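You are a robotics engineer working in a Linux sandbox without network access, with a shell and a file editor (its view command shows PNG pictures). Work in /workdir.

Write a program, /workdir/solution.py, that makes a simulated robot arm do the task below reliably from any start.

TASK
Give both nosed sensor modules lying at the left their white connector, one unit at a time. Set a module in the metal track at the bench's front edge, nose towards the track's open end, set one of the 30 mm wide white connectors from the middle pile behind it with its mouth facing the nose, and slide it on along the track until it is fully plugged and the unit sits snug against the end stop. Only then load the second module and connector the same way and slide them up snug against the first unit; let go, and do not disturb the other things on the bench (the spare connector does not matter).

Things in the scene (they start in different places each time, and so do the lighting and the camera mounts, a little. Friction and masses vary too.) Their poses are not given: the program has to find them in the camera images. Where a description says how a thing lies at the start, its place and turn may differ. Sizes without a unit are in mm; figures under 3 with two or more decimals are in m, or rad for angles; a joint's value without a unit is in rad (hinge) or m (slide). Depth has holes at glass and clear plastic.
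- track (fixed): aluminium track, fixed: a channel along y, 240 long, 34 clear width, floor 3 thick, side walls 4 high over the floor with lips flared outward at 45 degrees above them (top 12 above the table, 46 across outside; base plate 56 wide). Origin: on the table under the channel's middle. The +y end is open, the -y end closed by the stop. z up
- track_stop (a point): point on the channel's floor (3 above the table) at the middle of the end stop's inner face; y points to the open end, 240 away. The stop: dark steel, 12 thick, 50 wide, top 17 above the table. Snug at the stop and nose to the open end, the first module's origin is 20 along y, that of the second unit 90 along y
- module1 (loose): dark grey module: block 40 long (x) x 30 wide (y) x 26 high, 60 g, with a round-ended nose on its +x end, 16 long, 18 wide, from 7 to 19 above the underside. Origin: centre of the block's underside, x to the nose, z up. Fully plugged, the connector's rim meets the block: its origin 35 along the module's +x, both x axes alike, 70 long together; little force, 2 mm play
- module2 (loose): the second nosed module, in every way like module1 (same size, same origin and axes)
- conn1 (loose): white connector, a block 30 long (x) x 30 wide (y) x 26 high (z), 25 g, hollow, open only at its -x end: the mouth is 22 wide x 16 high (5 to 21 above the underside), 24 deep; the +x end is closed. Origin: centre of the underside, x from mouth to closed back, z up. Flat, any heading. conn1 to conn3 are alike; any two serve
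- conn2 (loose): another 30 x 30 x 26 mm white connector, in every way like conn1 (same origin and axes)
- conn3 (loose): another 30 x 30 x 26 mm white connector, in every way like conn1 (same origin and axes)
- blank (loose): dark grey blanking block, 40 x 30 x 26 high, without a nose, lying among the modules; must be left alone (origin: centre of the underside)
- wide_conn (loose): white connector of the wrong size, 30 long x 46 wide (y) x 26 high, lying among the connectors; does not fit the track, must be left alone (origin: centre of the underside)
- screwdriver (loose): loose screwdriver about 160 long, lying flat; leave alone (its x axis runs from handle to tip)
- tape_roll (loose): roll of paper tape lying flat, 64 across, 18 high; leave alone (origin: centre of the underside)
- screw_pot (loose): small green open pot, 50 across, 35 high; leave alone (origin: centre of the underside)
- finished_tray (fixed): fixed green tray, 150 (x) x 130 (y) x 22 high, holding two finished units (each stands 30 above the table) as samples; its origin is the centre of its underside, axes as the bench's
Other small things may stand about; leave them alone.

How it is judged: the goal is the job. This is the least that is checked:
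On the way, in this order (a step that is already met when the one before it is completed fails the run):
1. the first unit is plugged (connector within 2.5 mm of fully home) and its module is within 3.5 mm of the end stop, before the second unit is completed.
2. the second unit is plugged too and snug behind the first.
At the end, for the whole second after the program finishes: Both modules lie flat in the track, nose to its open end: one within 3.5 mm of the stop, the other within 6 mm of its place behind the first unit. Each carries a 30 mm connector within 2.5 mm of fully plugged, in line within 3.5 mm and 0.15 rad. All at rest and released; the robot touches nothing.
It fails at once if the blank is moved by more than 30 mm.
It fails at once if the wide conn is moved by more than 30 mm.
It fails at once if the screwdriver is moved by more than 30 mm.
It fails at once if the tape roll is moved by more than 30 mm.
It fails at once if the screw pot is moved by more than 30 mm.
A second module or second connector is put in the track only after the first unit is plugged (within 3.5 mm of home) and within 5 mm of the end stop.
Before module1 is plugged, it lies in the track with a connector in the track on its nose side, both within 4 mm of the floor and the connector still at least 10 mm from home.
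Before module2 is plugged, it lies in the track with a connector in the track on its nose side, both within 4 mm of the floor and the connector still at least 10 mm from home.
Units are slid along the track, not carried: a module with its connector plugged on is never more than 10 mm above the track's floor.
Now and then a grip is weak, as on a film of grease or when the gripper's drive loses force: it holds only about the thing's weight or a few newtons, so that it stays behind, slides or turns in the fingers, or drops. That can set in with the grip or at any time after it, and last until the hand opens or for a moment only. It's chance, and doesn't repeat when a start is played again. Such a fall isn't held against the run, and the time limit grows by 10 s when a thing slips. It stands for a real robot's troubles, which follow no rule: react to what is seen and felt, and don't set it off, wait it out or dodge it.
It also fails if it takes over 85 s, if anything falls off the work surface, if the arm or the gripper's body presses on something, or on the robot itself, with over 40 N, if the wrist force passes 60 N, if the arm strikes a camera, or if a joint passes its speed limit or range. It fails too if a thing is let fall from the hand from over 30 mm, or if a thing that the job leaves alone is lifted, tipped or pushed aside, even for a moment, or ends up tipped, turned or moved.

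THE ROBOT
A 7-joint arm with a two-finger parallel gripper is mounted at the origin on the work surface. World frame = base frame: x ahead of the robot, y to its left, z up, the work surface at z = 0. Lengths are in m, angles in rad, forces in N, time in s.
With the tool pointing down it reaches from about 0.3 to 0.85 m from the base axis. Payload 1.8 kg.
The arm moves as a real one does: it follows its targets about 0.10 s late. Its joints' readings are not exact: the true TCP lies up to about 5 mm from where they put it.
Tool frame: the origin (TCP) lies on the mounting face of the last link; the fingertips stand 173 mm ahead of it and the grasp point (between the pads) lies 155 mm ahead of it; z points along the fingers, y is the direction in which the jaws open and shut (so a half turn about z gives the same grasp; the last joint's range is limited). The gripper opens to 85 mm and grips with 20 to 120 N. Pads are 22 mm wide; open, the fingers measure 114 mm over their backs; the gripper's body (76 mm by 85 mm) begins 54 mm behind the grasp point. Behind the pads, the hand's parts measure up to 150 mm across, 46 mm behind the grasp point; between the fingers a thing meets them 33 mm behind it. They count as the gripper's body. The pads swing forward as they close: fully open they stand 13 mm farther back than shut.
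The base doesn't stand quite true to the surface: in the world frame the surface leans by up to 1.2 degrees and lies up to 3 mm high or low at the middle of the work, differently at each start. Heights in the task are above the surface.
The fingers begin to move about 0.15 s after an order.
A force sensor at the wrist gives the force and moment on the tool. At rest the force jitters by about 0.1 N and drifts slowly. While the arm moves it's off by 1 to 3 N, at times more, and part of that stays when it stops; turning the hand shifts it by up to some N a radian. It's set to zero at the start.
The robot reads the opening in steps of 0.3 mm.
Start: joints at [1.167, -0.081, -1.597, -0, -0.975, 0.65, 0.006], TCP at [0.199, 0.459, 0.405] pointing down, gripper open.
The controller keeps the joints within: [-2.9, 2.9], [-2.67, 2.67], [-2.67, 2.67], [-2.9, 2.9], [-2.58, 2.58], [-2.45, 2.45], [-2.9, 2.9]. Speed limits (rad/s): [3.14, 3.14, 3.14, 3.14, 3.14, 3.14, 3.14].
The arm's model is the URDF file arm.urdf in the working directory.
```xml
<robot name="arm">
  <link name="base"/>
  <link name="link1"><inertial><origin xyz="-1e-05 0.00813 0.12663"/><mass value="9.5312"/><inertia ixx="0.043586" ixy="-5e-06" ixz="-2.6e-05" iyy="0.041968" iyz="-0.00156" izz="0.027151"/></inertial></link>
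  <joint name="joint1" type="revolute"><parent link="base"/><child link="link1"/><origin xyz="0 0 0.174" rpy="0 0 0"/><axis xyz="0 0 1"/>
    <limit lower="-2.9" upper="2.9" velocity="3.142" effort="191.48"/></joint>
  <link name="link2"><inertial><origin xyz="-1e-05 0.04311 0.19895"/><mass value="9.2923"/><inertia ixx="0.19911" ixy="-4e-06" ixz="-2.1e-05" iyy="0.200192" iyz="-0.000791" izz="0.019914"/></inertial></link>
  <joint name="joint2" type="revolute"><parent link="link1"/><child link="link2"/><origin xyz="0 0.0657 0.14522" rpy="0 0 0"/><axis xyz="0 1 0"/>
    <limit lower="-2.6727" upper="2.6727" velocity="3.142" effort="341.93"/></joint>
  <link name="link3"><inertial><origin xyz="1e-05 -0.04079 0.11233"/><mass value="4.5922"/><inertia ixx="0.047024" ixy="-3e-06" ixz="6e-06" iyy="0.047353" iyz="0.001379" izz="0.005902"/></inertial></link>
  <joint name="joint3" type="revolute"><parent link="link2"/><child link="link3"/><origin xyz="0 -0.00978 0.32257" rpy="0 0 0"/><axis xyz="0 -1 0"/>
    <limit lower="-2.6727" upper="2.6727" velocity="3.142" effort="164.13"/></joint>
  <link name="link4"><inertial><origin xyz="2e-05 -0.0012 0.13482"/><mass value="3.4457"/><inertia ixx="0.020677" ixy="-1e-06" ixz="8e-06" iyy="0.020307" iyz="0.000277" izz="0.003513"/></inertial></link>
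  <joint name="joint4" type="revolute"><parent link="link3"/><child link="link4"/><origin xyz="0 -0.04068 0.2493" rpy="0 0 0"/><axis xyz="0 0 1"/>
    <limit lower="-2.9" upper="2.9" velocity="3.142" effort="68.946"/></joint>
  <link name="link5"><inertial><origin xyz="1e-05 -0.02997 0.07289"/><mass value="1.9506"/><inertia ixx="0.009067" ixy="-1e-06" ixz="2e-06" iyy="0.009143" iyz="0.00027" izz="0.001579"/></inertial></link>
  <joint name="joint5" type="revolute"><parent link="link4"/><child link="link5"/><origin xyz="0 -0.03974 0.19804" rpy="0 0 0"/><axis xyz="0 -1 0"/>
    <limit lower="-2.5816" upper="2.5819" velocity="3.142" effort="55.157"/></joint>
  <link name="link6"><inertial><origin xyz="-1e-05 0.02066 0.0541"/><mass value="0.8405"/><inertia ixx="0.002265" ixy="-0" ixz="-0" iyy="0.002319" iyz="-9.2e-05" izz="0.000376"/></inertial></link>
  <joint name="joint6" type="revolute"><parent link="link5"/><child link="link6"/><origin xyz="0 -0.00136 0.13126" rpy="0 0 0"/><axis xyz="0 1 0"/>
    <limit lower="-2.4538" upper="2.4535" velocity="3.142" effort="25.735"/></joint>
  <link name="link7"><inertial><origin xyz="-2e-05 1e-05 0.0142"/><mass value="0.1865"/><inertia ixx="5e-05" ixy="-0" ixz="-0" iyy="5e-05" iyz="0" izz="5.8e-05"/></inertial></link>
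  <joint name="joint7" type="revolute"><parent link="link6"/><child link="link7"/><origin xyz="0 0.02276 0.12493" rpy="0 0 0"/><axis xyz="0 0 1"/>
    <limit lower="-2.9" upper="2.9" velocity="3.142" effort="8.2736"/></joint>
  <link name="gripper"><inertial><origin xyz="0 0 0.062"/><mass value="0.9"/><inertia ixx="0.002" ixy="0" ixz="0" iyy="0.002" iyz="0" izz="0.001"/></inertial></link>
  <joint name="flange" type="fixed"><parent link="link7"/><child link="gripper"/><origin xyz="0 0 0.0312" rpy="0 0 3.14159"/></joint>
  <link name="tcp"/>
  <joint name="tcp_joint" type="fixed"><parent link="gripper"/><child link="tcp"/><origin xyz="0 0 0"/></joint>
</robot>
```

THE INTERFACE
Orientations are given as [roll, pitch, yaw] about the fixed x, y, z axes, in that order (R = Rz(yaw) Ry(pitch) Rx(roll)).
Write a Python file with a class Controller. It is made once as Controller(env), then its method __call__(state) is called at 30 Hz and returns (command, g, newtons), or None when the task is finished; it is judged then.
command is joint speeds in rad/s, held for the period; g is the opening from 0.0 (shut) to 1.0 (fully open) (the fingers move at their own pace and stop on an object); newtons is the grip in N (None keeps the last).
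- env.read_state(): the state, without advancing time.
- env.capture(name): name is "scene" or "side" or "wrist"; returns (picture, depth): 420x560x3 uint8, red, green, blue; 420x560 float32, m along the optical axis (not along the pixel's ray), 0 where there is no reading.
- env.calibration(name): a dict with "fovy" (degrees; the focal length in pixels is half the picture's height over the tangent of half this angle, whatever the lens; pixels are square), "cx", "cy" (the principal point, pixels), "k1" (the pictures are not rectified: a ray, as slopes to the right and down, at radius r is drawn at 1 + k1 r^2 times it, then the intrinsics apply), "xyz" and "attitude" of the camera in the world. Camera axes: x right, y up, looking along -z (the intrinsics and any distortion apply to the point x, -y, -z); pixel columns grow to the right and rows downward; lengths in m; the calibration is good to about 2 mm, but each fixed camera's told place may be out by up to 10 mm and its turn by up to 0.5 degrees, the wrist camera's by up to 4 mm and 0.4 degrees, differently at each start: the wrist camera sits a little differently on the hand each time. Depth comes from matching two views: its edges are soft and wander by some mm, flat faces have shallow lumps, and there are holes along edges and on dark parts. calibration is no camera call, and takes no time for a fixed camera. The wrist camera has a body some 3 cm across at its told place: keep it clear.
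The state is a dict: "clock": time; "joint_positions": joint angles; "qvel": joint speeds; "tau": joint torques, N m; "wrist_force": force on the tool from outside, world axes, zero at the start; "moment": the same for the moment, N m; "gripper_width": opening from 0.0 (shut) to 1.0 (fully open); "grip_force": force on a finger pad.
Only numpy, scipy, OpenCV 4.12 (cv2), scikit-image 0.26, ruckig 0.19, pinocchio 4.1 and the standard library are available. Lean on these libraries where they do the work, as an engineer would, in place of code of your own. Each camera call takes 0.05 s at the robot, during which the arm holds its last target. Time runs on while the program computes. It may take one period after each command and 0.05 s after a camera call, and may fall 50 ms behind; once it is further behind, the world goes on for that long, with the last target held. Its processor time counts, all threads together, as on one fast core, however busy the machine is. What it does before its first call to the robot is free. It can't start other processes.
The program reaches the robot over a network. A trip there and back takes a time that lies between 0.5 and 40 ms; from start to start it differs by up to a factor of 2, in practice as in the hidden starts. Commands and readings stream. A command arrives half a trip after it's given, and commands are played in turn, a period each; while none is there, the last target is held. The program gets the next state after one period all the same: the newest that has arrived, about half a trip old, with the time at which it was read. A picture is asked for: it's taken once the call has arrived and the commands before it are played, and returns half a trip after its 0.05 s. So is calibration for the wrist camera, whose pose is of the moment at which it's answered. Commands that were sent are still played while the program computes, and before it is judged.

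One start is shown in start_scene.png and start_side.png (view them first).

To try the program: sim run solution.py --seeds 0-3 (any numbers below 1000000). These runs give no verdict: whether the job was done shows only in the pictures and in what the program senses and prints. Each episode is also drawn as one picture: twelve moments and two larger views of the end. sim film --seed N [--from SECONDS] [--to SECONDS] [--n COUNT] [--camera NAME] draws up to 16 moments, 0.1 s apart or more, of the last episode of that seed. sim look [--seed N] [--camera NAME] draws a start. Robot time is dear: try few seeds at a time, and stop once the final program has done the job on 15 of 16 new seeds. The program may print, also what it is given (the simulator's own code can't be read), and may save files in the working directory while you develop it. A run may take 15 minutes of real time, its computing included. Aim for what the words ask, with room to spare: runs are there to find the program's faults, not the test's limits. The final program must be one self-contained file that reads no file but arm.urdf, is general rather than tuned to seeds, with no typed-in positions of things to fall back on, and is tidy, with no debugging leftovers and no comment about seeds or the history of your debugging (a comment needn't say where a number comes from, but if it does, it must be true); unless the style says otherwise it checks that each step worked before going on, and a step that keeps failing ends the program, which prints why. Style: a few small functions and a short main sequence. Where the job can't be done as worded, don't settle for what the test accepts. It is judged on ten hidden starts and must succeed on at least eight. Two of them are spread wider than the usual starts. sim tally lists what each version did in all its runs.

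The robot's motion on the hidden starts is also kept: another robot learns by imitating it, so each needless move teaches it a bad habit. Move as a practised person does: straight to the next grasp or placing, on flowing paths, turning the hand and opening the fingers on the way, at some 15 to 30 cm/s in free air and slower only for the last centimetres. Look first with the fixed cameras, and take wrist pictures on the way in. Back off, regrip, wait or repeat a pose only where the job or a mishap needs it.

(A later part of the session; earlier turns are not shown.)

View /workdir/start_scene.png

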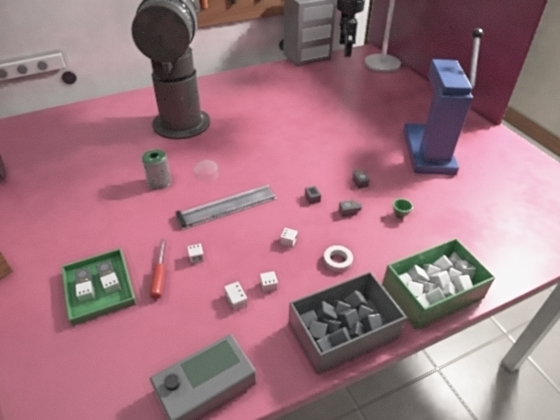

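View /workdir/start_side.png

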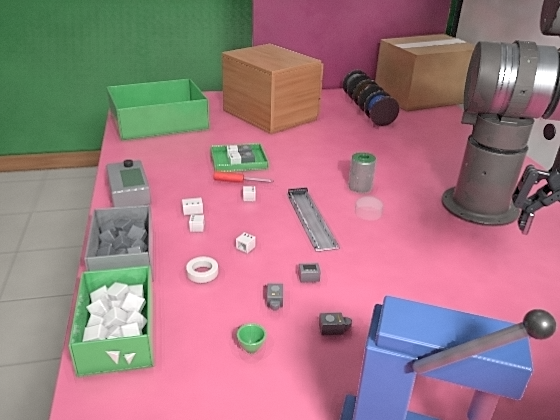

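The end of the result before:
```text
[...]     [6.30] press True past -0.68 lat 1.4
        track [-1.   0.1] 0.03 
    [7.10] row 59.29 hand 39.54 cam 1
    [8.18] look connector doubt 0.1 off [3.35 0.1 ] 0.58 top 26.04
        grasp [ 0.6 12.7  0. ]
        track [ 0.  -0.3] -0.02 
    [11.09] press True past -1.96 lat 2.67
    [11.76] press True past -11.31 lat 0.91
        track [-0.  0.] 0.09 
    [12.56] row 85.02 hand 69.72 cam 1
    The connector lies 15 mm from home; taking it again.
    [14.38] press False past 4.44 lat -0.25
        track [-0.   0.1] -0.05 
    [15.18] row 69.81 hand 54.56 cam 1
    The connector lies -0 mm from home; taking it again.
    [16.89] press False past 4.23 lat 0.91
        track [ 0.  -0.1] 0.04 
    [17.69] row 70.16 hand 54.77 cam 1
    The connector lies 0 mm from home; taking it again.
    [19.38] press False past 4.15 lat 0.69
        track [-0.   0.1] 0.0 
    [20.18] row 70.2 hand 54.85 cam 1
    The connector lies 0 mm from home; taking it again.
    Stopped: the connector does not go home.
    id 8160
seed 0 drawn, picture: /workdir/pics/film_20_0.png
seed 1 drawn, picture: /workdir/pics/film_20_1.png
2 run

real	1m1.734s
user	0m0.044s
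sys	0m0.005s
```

```bash
cd /workdir; cat > dev/lg.py <<'E'
import sys,pickle,numpy as np
np.set_printoptions(precision=1,suppress=True,linewidth=190,floatmode='fixed',sign=' ')
d=pickle.load(open(f'data/r{sys.argv[1]}.pkl','rb')); xy,yaw=d['V'][-1][5]
R=np.array([[np.cos(yaw),-np.sin(yaw),0],[np.sin(yaw),np.cos(yaw),0],[0,0,1]]); o=np.r_[xy,0]
st=int(sys.argv[4]) if len(sys.argv)>4 else 1
for t,h,g,f,w,gf,n in [l for l in d['L'] if float(sys.argv[2])<=l[0]<=float(sys.argv[3])][::st]:
    print(f'{t:.2f}',(h[:3]-o)@R*1e3,(g[:3]-o)@R*1e3,'F',f@R,f'w{w:.1f} g{gf:.0f}',n)
E
python dev/lg.py 47213 11.0 13.6;echo; python dev/lg.py 8160 10.4 12.0; echo; python dev/lg.py 8160 13.2 14.8 2
```

View /workdir/pics/film_20_1.png

```text
11.00 [105.9 -48.0  69.0] [102.2 -17.5  62.5] F [-0.5  0.3 -0.9] w28.9 g43 plug_connector/bring/set_down/wait
11.03 [105.2 -39.2  69.0] [101.8 -12.0  62.5] F [-1.2  0.3  0.4] w28.9 g43 plug_connector/bring/set_down/wait
11.07 [104.7 -31.3  69.1] [101.5  -7.5  62.5] F [ 0.1  0.3 -1.1] w28.9 g43 plug_connector/bring/set_down/wait
11.10 [104.1 -24.4  69.2] [101.3  -4.2  62.5] F [-1.3  1.1 -0.9] w28.9 g43 plug_connector/bring/set_down/wait
11.13 [103.6 -18.7  69.3] [101.1  -2.0  62.4] F [-0.8  1.9  0.1] w28.9 g43 plug_connector/bring/set_down/wait
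11.17 [103.2 -14.0  69.5] [101.0  -0.7  62.4] F [ 0.4  3.0 -0.7] w28.9 g43 plug_connector/bring/set_down/wait
11.20 [102.9 -10.4  69.6] [101.0  -0.2  62.4] F [ 0.6  2.6 -0.9] w28.9 g43 plug_connector/bring/set_down/wait
11.23 [102.6  -7.8  69.7] [101.0  -0.1  62.4] F [ 0.7  1.9 -0.0] w28.9 g43 plug_connector/bring/set_down/wait
11.32 [102.2  -4.8  69.1] [101.0  -0.3  62.0] F [-0.5  1.0  0.2] w28.9 g43 plug_connector/bring/set_down/wait
11.35 [102.0  -4.1  68.2] [101.1  -0.5  61.1] F [-0.2  0.6 -0.1] w28.9 g43 plug_connector/bring/set_down/wait
11.38 [101.9  -3.2  67.4] [101.1  -0.5  59.3] F [-0.6  0.5 -0.9] w28.9 g43 plug_connector/bring/set_down/wait
11.42 [101.9  -2.5  67.1] [101.1  -0.5  56.4] F [-0.6  1.7 -0.5] w28.9 g43 plug_connector/bring/set_down/wait
11.45 [101.9  -3.0  66.6] [101.1  -0.5  52.5] F [-0.2 -0.1 -0.1] w28.9 g43 plug_connector/bring/set_down/wait
11.48 [101.8  -3.0  65.4] [101.1  -0.5  48.0] F [ 0.2  0.4  0.3] w28.9 g43 plug_connector/bring/set_down/wait
11.52 [101.7  -2.7  62.9] [101.1  -0.5  43.1] F [-0.5  0.8  0.3] w28.9 g43 plug_connector/bring/set_down/wait
11.55 [101.7  -2.7  59.1] [101.1  -0.5  38.1] F [-0.1  0.5  0.7] w28.9 g43 plug_connector/bring/set_down/wait
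11.58 [101.6  -2.4  54.3] [101.1  -0.5  33.3] F [ 0.2  0.8  0.1] w28.9 g43 plug_connector/bring/set_down/wait
11.62 [101.6  -1.8  48.8] [101.1  -0.5  28.9] F [-1.0  0.9  0.7] w28.9 g43 plug_connector/bring/set_down/wait
11.65 [101.5  -1.0  43.0] [101.1  -0.5  25.3] F [-0.2 -0.3  1.3] w28.9 g43 plug_connector/bring/set_down/wait
11.68 [ 101.5    0.0   37.1] [101.1  -0.5  22.7] F [-1.4  0.3  1.0] w28.9 g43 plug_connector/bring/set_down/wait
11.72 [ 101.5    1.0   31.6] [101.1  -0.5  21.1] F [-1.2  0.6 -0.2] w28.9 g43 plug_connector/bring/set_down/wait
11.75 [ 101.5    1.8   26.8] [101.1  -0.5  19.9] F [-1.3 -0.0 -0.8] w28.9 g43 plug_connector/bring/set_down/press/press
11.78 [ 101.5    2.5   23.0] [101.1  -0.5  19.2] F [-0.9  0.2 -1.0] w28.9 g43 plug_connector/bring/set_down/press/press
11.82 [ 101.3    0.9   20.8] [101.0  -0.5  20.8] F [-1.1 -2.4  9.4] w28.9 g44 plug_connector/slide/press/press
11.85 [ 101.2    0.6   20.0] [100.7  -0.5  20.8] F [-0.5  0.8  0.4] w28.9 g43 plug_connector/slide/press/press
11.88 [ 101.2    0.8   19.0] [99.8 -0.5 20.7] F [-0.6  0.9 -0.6] w28.9 g43 plug_connector/slide/press/press
11.92 [ 101.2    0.7   18.8] [98.2 -0.6 20.7] F [ 0.0 -1.1 -1.2] w28.9 g43 plug_connector/slide/press/press
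11.95 [ 101.2    0.6   19.5] [96.3 -0.6 20.6] F [ 0.3  0.2 -0.2] w28.9 g43 plug_connector/slide/press/press
11.98 [100.6  -0.1  19.9] [94.3 -0.6 20.6] F [ 0.5 -0.5  0.5] w28.9 g43 plug_connector/slide/press/press
12.02 [99.5 -0.0 19.7] [92.3 -0.6 20.6] F [-0.0 -0.8 -0.5] w28.9 g43 plug_connector/slide/press/press
12.05 [ 98.1   0.7  19.3] [90.3 -0.6 20.5] F [ 1.4 -0.4 -1.1] w28.9 g43 plug_connector/slide/press/press
12.08 [ 96.3   0.7  19.2] [88.3 -0.6 20.5] F [ 0.9 -1.3 -1.0] w28.9 g43 plug_connector/slide/press/press
12.12 [ 94.2   0.7  19.6] [86.3 -0.6 20.4] F [ 0.0 -0.6  0.1] w28.9 g43 plug_connector/slide/press/press
12.15 [ 92.2   0.8  19.7] [84.3 -0.6 20.4] F [ 0.2 -1.2  0.2] w28.9 g43 plug_connector/slide/press/press
12.18 [ 90.2   0.8  19.4] [82.3 -0.6 20.3] F [ 0.9 -2.0  0.4] w28.9 g43 plug_connector/slide/press/press
12.22 [ 88.3   0.8  19.0] [80.3 -0.6 20.3] F [ 0.5 -2.5 -0.1] w28.9 g43 plug_connector/slide/press/press
12.25 [ 86.2   0.8  19.0] [78.3 -0.6 20.3] F [ 1.6 -2.1 -0.4] w28.9 g43 plug_connector/slide/press/press
12.28 [ 84.2   0.8  19.2] [76.4 -0.6 20.2] F [ 1.0 -1.4 -0.5] w28.9 g43 plug_connector/slide/press/press
12.32 [ 82.1   0.8  19.3] [74.4 -0.6 20.2] F [ 0.8 -1.3 -0.6] w28.9 g43 plug_connector/slide/press/press
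12.35 [ 80.1   0.8  19.2] [72.4 -0.6 20.1] F [ 1.2 -1.4 -0.5] w28.9 g43 plug_connector/slide/press/press
12.38 [ 78.1   0.8  19.2] [70.4 -0.6 20.1] F [ 1.0 -0.4 -0.6] w28.9 g43 plug_connector/slide/press/press
12.42 [ 76.1   0.8  19.3] [68.4 -0.6 20.0] F [ 1.2  0.4 -0.4] w28.9 g43 plug_connector/slide/press/press
12.45 [ 74.2   0.8  19.3] [66.4 -0.6 20.0] F [ 0.4  0.6  0.2] w28.9 g43 plug_connector/slide/press/press
12.48 [ 72.2   0.8  19.3] [64.4 -0.7 19.9] F [ 1.1  0.2 -0.1] w28.9 g43 plug_connector/slide/press/press
12.52 [ 70.2   0.8  19.3] [62.4 -0.7 19.9] F [ 1.4  0.1 -0.6] w28.9 g43 plug_connector/slide/press/press
12.55 [ 68.3   0.8  19.3] [60.8 -0.7 19.9] F [ 1.0  0.2  0.1] w28.9 g43 plug_connector/slide/press/press
12.58 [ 66.3   0.8  19.3] [59.2 -0.7 19.8] F [ 0.7  0.3 -0.6] w28.9 g43 plug_connector/slide/press/press
12.62 [ 64.3   0.8  19.3] [58.2 -0.7 19.7] F [ 0.4  0.8  0.2] w28.9 g43 plug_connector/slide/press/press
12.65 [ 62.5   0.7  19.3] [57.6 -0.7 19.7] F [ 0.4  0.5  0.1] w28.9 g43 plug_connector/slide/press/press
12.68 [ 60.7   0.7  19.3] [57.1 -0.7 19.6] F [-0.5  0.8 -0.5] w28.9 g43 plug_connector/slide/press/press
12.72 [ 59.2   0.6  19.3] [56.6 -0.7 19.5] F [-0.7  0.8 -0.6] w28.9 g43 plug_connector/slide/press/press
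12.75 [ 58.2   0.5  19.3] [56.1 -0.7 19.5] F [-0.5  1.0  0.1] w28.9 g43 plug_connector/slide/press/press
12.78 [ 57.7   0.4  19.3] [55.6 -0.7 19.4] F [ 0.3  0.9 -0.0] w28.9 g43 plug_connector/slide/press/press
12.82 [ 57.2   0.3  19.4] [55.1 -0.7 19.4] F [ 0.2  0.6 -0.4] w28.9 g43 plug_connector/slide/press/press
12.85 [ 56.7   0.3  19.3] [54.6 -0.7 19.3] F [ 0.3  0.8 -0.1] w28.9 g43 plug_connector/slide/press/press
12.88 [ 56.3   0.3  19.3] [54.1 -0.7 19.2] F [ 0.3  0.7  0.0] w28.9 g43 plug_connector/slide/press/press
12.92 [ 55.9   0.2  19.3] [53.6 -0.7 19.2] F [ 0.1  0.5 -0.4] w28.9 g43 plug_connector/slide/press/press
12.95 [ 55.4   0.1  19.3] [53.1 -0.7 19.1] F [ 0.0  0.6  0.1] w28.9 g43 plug_connector/slide/press/press
12.98 [ 54.9   0.1  19.2] [52.6 -0.7 19.0] F [-0.0  0.4  0.1] w28.9 g43 plug_connector/slide/press/press
13.02 [ 54.5   0.1  19.2] [52.1 -0.7 19.0] F [ 0.2 -0.1  0.1] w28.9 g43 plug_connector/slide/press/press
13.05 [ 54.5   0.1  19.1] [51.6 -0.7 18.9] F [ 3.2  0.2  0.7] w28.9 g43 plug_connector/slide/press/press
13.08 [ 54.4   0.2  19.1] [51.1 -0.7 18.9] F [ 5.1 -0.0  1.5] w28.9 g43 plug_connector/slide/press/press
13.12 [ 54.4   0.2  19.1] [51.1 -0.7 18.9] F [ 7.7  0.1  2.2] w28.9 g43 plug_connector/let_go/let_go
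13.15 [ 54.4   0.2  19.1] [51.1 -0.7 18.9] F [ 9.6 -0.2  2.8] w28.9 g43 plug_connector/let_go/let_go
13.18 [ 54.4   0.2  19.1] [51.1 -0.7 18.9] F [11.7 -0.0  3.6] w28.9 g43 plug_connector/let_go/let_go
13.22 [ 54.4   0.2  19.1] [51.1 -0.7 18.9] F [ 12.3   0.0   3.8] w28.9 g43 plug_connector/let_go/let_go
13.25 [ 54.3   0.2  19.1] [51.1 -0.7 18.9] F [12.3 -0.0  3.7] w28.9 g43 plug_connector/let_go/let_go
13.28 [ 54.2   0.2  19.0] [51.1 -0.7 18.9] F [ 10.3   0.5   0.6] w30.2 g0 plug_connector/let_go/let_go
13.32 [51.8 -0.2 18.9] [51.1 -0.7 18.9] F [-0.3 -0.7 -0.2] w34.8 g0 plug_connector/let_go/let_go/wait
13.35 [50.4 -0.0 19.0] [51.1 -0.7 19.3] F [-2.8  1.1  0.4] w39.7 g0 plug_connector/let_go/let_go/wait
13.38 [50.9 -0.4 19.1] [51.1 -0.7 20.2] F [ 0.3 -0.1 -0.2] w42.5 g0 plug_connector/let_go/let_go/wait
13.42 [51.2 -0.3 19.1] [51.1 -0.7 22.0] F [ 1.4  0.7  0.2] w43.1 g0 plug_connector/let_go/let_go/wait
13.45 [50.8 -0.3 19.0] [51.1 -0.7 24.9] F [ 0.2  0.8  0.5] w43.1 g0 plug_connector/let_go/let_go/wait
13.48 [50.6 -0.1 19.0] [51.1 -0.7 29.0] F [-0.1  1.3 -0.3] w43.1 g0 plug_connector/let_go/let_go/wait
13.52 [50.7 -0.4 19.3] [51.1 -0.7 34.1] F [ 1.0  1.4 -0.6] w43.1 g0 plug_connector/let_go/let_go/wait
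13.55 [50.7 -0.9 20.4] [51.1 -0.7 40.2] F [ 0.6 -0.1 -1.6] w43.1 g0 plug_connector/let_go/let_go/wait
13.58 [50.6 -0.2 23.1] [51.1 -0.7 46.9] F [-0.2  0.4 -1.8] w43.1 g0 plug_connector/let_go/let_go/wait

10.40 [111.0 -16.2  70.1] [98.7 -2.0 64.5] F [-0.4 -0.2 -0.9] w28.9 g43 plug_connector/bring/set_down/wait
10.43 [108.0 -11.4  70.2] [97.8 -0.7 64.5] F [-0.2  0.5  0.9] w28.9 g43 plug_connector/bring/set_down/wait
10.47 [105.6  -7.6  70.2] [97.4 -0.1 64.5] F [-0.6  0.3 -0.3] w28.9 g43 plug_connector/bring/set_down/wait
10.50 [103.7  -4.8  70.3] [ 97.3   0.1  64.5] F [-0.5 -0.4 -0.9] w28.9 g43 plug_connector/bring/set_down/wait
10.53 [102.5  -2.9  70.3] [ 97.3   0.1  64.4] F [-0.5  0.3 -0.9] w28.9 g43 plug_connector/bring/set_down/wait
10.62 [101.0  -1.9  70.0] [ 97.0   0.0  64.1] F [ 0.1 -1.1 -0.9] w28.9 g43 plug_connector/bring/set_down/wait
10.66 [100.6  -2.3  69.4] [96.8 -0.1 63.1] F [ 0.4 -0.7 -0.4] w28.9 g43 plug_connector/bring/set_down/wait
10.69 [100.4  -2.1  69.1] [96.7 -0.1 61.3] F [ 0.3 -0.4 -0.7] w28.9 g43 plug_connector/bring/set_down/wait
10.72 [100.0  -2.1  68.9] [96.7 -0.1 58.4] F [ 0.7  0.2 -0.6] w28.9 g43 plug_connector/bring/set_down/wait
10.76 [99.4 -2.7 68.7] [96.7 -0.1 54.6] F [ 1.2  0.2 -0.2] w28.9 g43 plug_connector/bring/set_down/wait
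10.79 [98.6 -3.6 67.7] [96.7 -0.1 50.0] F [ 1.3 -0.4  0.8] w28.9 g43 plug_connector/bring/set_down/wait
10.82 [97.9 -4.2 65.4] [96.7 -0.1 45.2] F [ 1.5 -0.3  1.4] w28.9 g43 plug_connector/bring/set_down/wait
10.86 [97.6 -4.4 61.9] [96.7 -0.1 40.2] F [ 1.1 -0.3  1.5] w28.9 g43 plug_connector/bring/set_down/wait
10.89 [97.5 -3.8 57.1] [96.7 -0.1 35.5] F [ 0.8 -0.7  0.2] w28.9 g43 plug_connector/bring/set_down/wait
10.93 [97.6 -2.7 51.4] [96.7 -0.1 31.3] F [ 0.4 -1.4  0.8] w28.9 g43 plug_connector/bring/set_down/wait
10.96 [97.6 -1.4 45.4] [96.7 -0.1 27.9] F [ 0.9 -0.4  2.1] w28.9 g43 plug_connector/bring/set_down/wait
10.99 [97.7 -0.1 39.4] [96.7 -0.1 25.6] F [-0.5 -0.4 -0.1] w28.9 g43 plug_connector/bring/set_down/wait
11.03 [ 97.8   1.0  33.8] [96.7 -0.1 24.3] F [-0.0  1.3 -0.7] w28.9 g43 plug_connector/bring/set_down/wait
11.06 [ 97.8   2.0  29.1] [96.7 -0.1 23.2] F [ 0.8  1.4 -0.6] w28.9 g43 plug_connector/bring/set_down/press/press
11.09 [ 97.8   2.5  25.5] [96.7 -0.1 25.5] F [ 0.2  2.5  7.1] w28.9 g44 plug_connector/slide/press/press
11.12 [ 97.5   1.2  23.8] [96.3 -0.1 25.5] F [ 0.2 -1.4 -1.2] w28.9 g43 plug_connector/slide/press/press
11.16 [ 97.3   1.0  23.0] [95.4 -0.2 25.4] F [ 0.3 -1.6 -1.3] w28.9 g43 plug_connector/slide/press/press
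11.19 [ 97.2   1.2  22.8] [93.8 -0.2 25.4] F [ 0.9 -1.5 -1.0] w28.9 g43 plug_connector/slide/press/press
11.22 [ 97.0   1.2  23.3] [91.9 -0.2 25.4] F [ 1.1 -0.3 -0.1] w28.9 g43 plug_connector/slide/press/press
11.26 [ 96.4   0.7  23.8] [89.9 -0.2 25.4] F [ 1.2 -1.1  0.6] w28.9 g43 plug_connector/slide/press/press
11.29 [ 95.4   0.7  23.7] [87.9 -0.2 25.3] F [ 1.3 -1.6  0.1] w28.9 g43 plug_connector/slide/press/press
11.32 [ 94.0   1.3  23.3] [85.9 -0.2 25.3] F [ 2.6 -2.0 -0.5] w28.9 g43 plug_connector/slide/press/press
11.36 [ 92.1   1.3  23.2] [83.9 -0.2 25.3] F [ 1.6 -3.3 -0.7] w28.9 g43 plug_connector/slide/press/press
11.39 [ 90.0   1.3  23.6] [81.9 -0.2 25.3] F [ 1.0 -2.7 -1.2] w28.9 g43 plug_connector/slide/press/press
11.43 [ 87.9   1.3  23.9] [79.9 -0.2 25.3] F [ 0.9 -1.7 -1.1] w28.9 g43 plug_connector/slide/press/press
11.46 [ 85.6   1.3  24.1] [77.9 -0.2 25.2] F [ 0.5 -1.3 -0.6] w28.9 g43 plug_connector/slide/press/press
11.49 [ 83.3   1.3  24.1] [75.9 -0.2 25.2] F [ 0.5 -0.8 -0.9] w28.9 g43 plug_connector/slide/press/press
11.53 [ 81.3   1.3  24.2] [73.9 -0.2 25.2] F [-0.1 -0.3 -1.0] w28.9 g43 plug_connector/slide/press/press
11.56 [ 79.2   1.1  24.3] [71.9 -0.2 25.2] F [ 0.5 -0.2 -0.4] w28.9 g43 plug_connector/slide/press/press
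11.59 [ 77.2   0.9  24.3] [69.9 -0.2 25.1] F [ 1.0  0.3 -0.6] w28.9 g43 plug_connector/slide/press/press
11.62 [ 75.1   0.6  24.5] [68.0 -0.2 25.1] F [ 0.4 -0.1 -0.6] w28.9 g43 plug_connector/slide/press/press
11.66 [ 73.1   0.4  24.6] [66.0 -0.2 25.1] F [ 0.1  0.0 -0.5] w28.9 g43 plug_connector/slide/press/press
11.69 [ 71.0   0.2  24.7] [64.0 -0.2 25.1] F [ 0.8 -0.0 -1.2] w28.9 g43 plug_connector/slide/press/press
11.72 [ 70.1   0.8  24.7] [62.0 -0.2 25.1] F [ 6.7  1.4  1.5] w28.9 g43 plug_connector/slide/press/press
11.76 [ 69.7   0.8  24.5] [69.7 -0.2 25.1] F [12.9 -1.3  1.1] w28.9 g43 plug_connector/let_go/let_go
11.79 [ 69.4   0.9  24.4] [69.7 -0.2 25.1] F [19.0 -2.0  2.5] w28.9 g43 plug_connector/let_go/let_go
11.82 [ 69.1   0.9  24.4] [69.7 -0.2 25.1] F [20.7 -2.1  3.2] w28.9 g43 plug_connector/let_go/let_go
11.86 [ 69.2   0.8  24.3] [69.7 -0.2 25.1] F [13.5 -0.7  0.9] w28.9 g43 plug_connector/let_go/let_go
11.89 [ 69.5   0.8  24.3] [69.7 -0.2 25.1] F [ 7.9  0.3 -0.5] w28.9 g43 plug_connector/let_go/let_go
11.93 [ 69.4   0.6  24.3] [69.7 -0.2 25.1] F [ 7.6  0.6  0.6] w30.2 g0 plug_connector/let_go/let_go
11.96 [67.6 -0.4 24.5] [69.7 -0.2 25.1] F [-0.1 -2.3 -0.1] w34.8 g0 plug_connector/let_go/let_go/wait
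11.99 [66.6 -0.3 25.0] [69.7 -0.2 25.5] F [-2.4  0.1  0.5] w39.4 g0 plug_connector/let_go/let_go/wait

13.21 [ 70.5   3.0  27.4] [ 70.0   0.0  21.3] F [ 0.7 -1.2  0.1] w43.1 g0 plug_connector/regrip/grasp/wait
13.28 [ 70.5   3.3  21.2] [ 70.0   0.0  21.0] F [ 1.0 -0.9 -1.2] w43.1 g0 plug_connector/regrip/grasp/wait
13.34 [ 70.3   2.4  19.8] [ 70.0   0.0  21.0] F [ 0.4 -0.8 -0.9] w43.1 g0 plug_connector/regrip/grasp
13.41 [ 69.8   0.5  20.7] [ 70.0   0.0  21.0] F [ 0.0 -0.6  0.1] w43.1 g0 plug_connector/regrip/grasp
13.47 [ 69.8   0.5  20.4] [ 70.0   0.0  21.0] F [ 0.2 -0.2  0.0] w41.5 g0 plug_connector/regrip/grasp
13.54 [ 70.1   1.0  20.1] [ 70.0   0.0  21.0] F [ 0.7 -0.0 -0.5] w32.2 g0 plug_connector/regrip/grasp
13.61 [69.8 -0.6 21.1] [ 69.6   0.0  21.0] F [-0.6 -1.9  0.3] w28.9 g42 plug_connector/slide/press/press
13.68 [ 70.1   0.4  20.4] [ 67.2   0.0  21.1] F [ 0.9 -0.2  1.6] w28.9 g42 plug_connector/slide/press/press
13.74 [70.0 -0.0 20.5] [ 63.3   0.0  21.3] F [ 0.1 -1.7 -0.1] w28.9 g42 plug_connector/slide/press/press
13.81 [ 69.1   0.5  20.5] [ 60.0   0.0  21.4] F [ 0.7 -1.0 -0.6] w28.9 g42 plug_connector/slide/press/press
13.88 [ 65.4   1.2  20.4] [ 58.0   0.0  21.4] F [-0.4 -0.4  2.3] w28.9 g42 plug_connector/slide/press/press
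13.94 [ 62.0   1.0  20.4] [ 57.0   0.0  21.5] F [ 0.7 -0.4 -0.3] w28.9 g42 plug_connector/slide/press/press
14.01 [ 59.5   0.9  20.5] [ 56.0   0.0  21.5] F [-0.1 -0.6 -0.6] w28.9 g42 plug_connector/slide/press/press
14.07 [ 58.1   0.5  20.7] [ 55.0   0.0  21.5] F [ 0.6 -0.7 -0.3] w28.9 g42 plug_connector/slide/press/press
14.14 [ 56.7   0.1  21.0] [ 54.0   0.0  21.5] F [ 0.6 -0.5 -0.2] w28.9 g42 plug_connector/slide/press/press
14.21 [55.5 -0.2 21.2] [ 53.0   0.0  21.5] F [ 0.5 -0.4  0.1] w28.9 g42 plug_connector/slide/press/press
14.28 [54.7 -0.3 21.3] [ 52.0   0.0  21.5] F [ 3.1 -0.8  0.0] w28.9 g42 plug_connector/slide/press/press
14.34 [54.6 -0.3 21.3] [ 51.0   0.0  21.5] F [ 6.8 -0.6  1.0] w28.9 g42 plug_connector/slide/press/press
14.41 [54.6 -0.2 21.3] [ 51.0   0.0  21.5] F [10.2 -0.8  1.7] w28.9 g42 plug_connector/let_go/let_go
14.47 [54.5 -0.2 21.3] [ 51.0   0.0  21.5] F [11.7 -0.9  2.1] w28.9 g42 plug_connector/let_go/let_go
14.54 [54.3 -0.2 21.3] [ 51.0   0.0  21.5] F [ 9.4 -0.4  0.4] w30.2 g0 plug_connector/let_go/let_go
14.61 [51.2 -0.5 21.6] [ 51.0   0.0  21.8] F [-2.3  0.5  0.2] w39.7 g0 plug_connector/let_go/let_go/wait
14.68 [52.1 -0.7 21.5] [ 51.0   0.0  24.6] F [ 1.5 -1.0 -0.2] w43.1 g0 plug_connector/let_go/let_go/wait
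14.74 [51.5 -0.4 21.6] [ 51.0   0.0  31.5] F [-0.0 -0.3  0.0] w43.1 g0 plug_connector/let_go/let_go/wait
```

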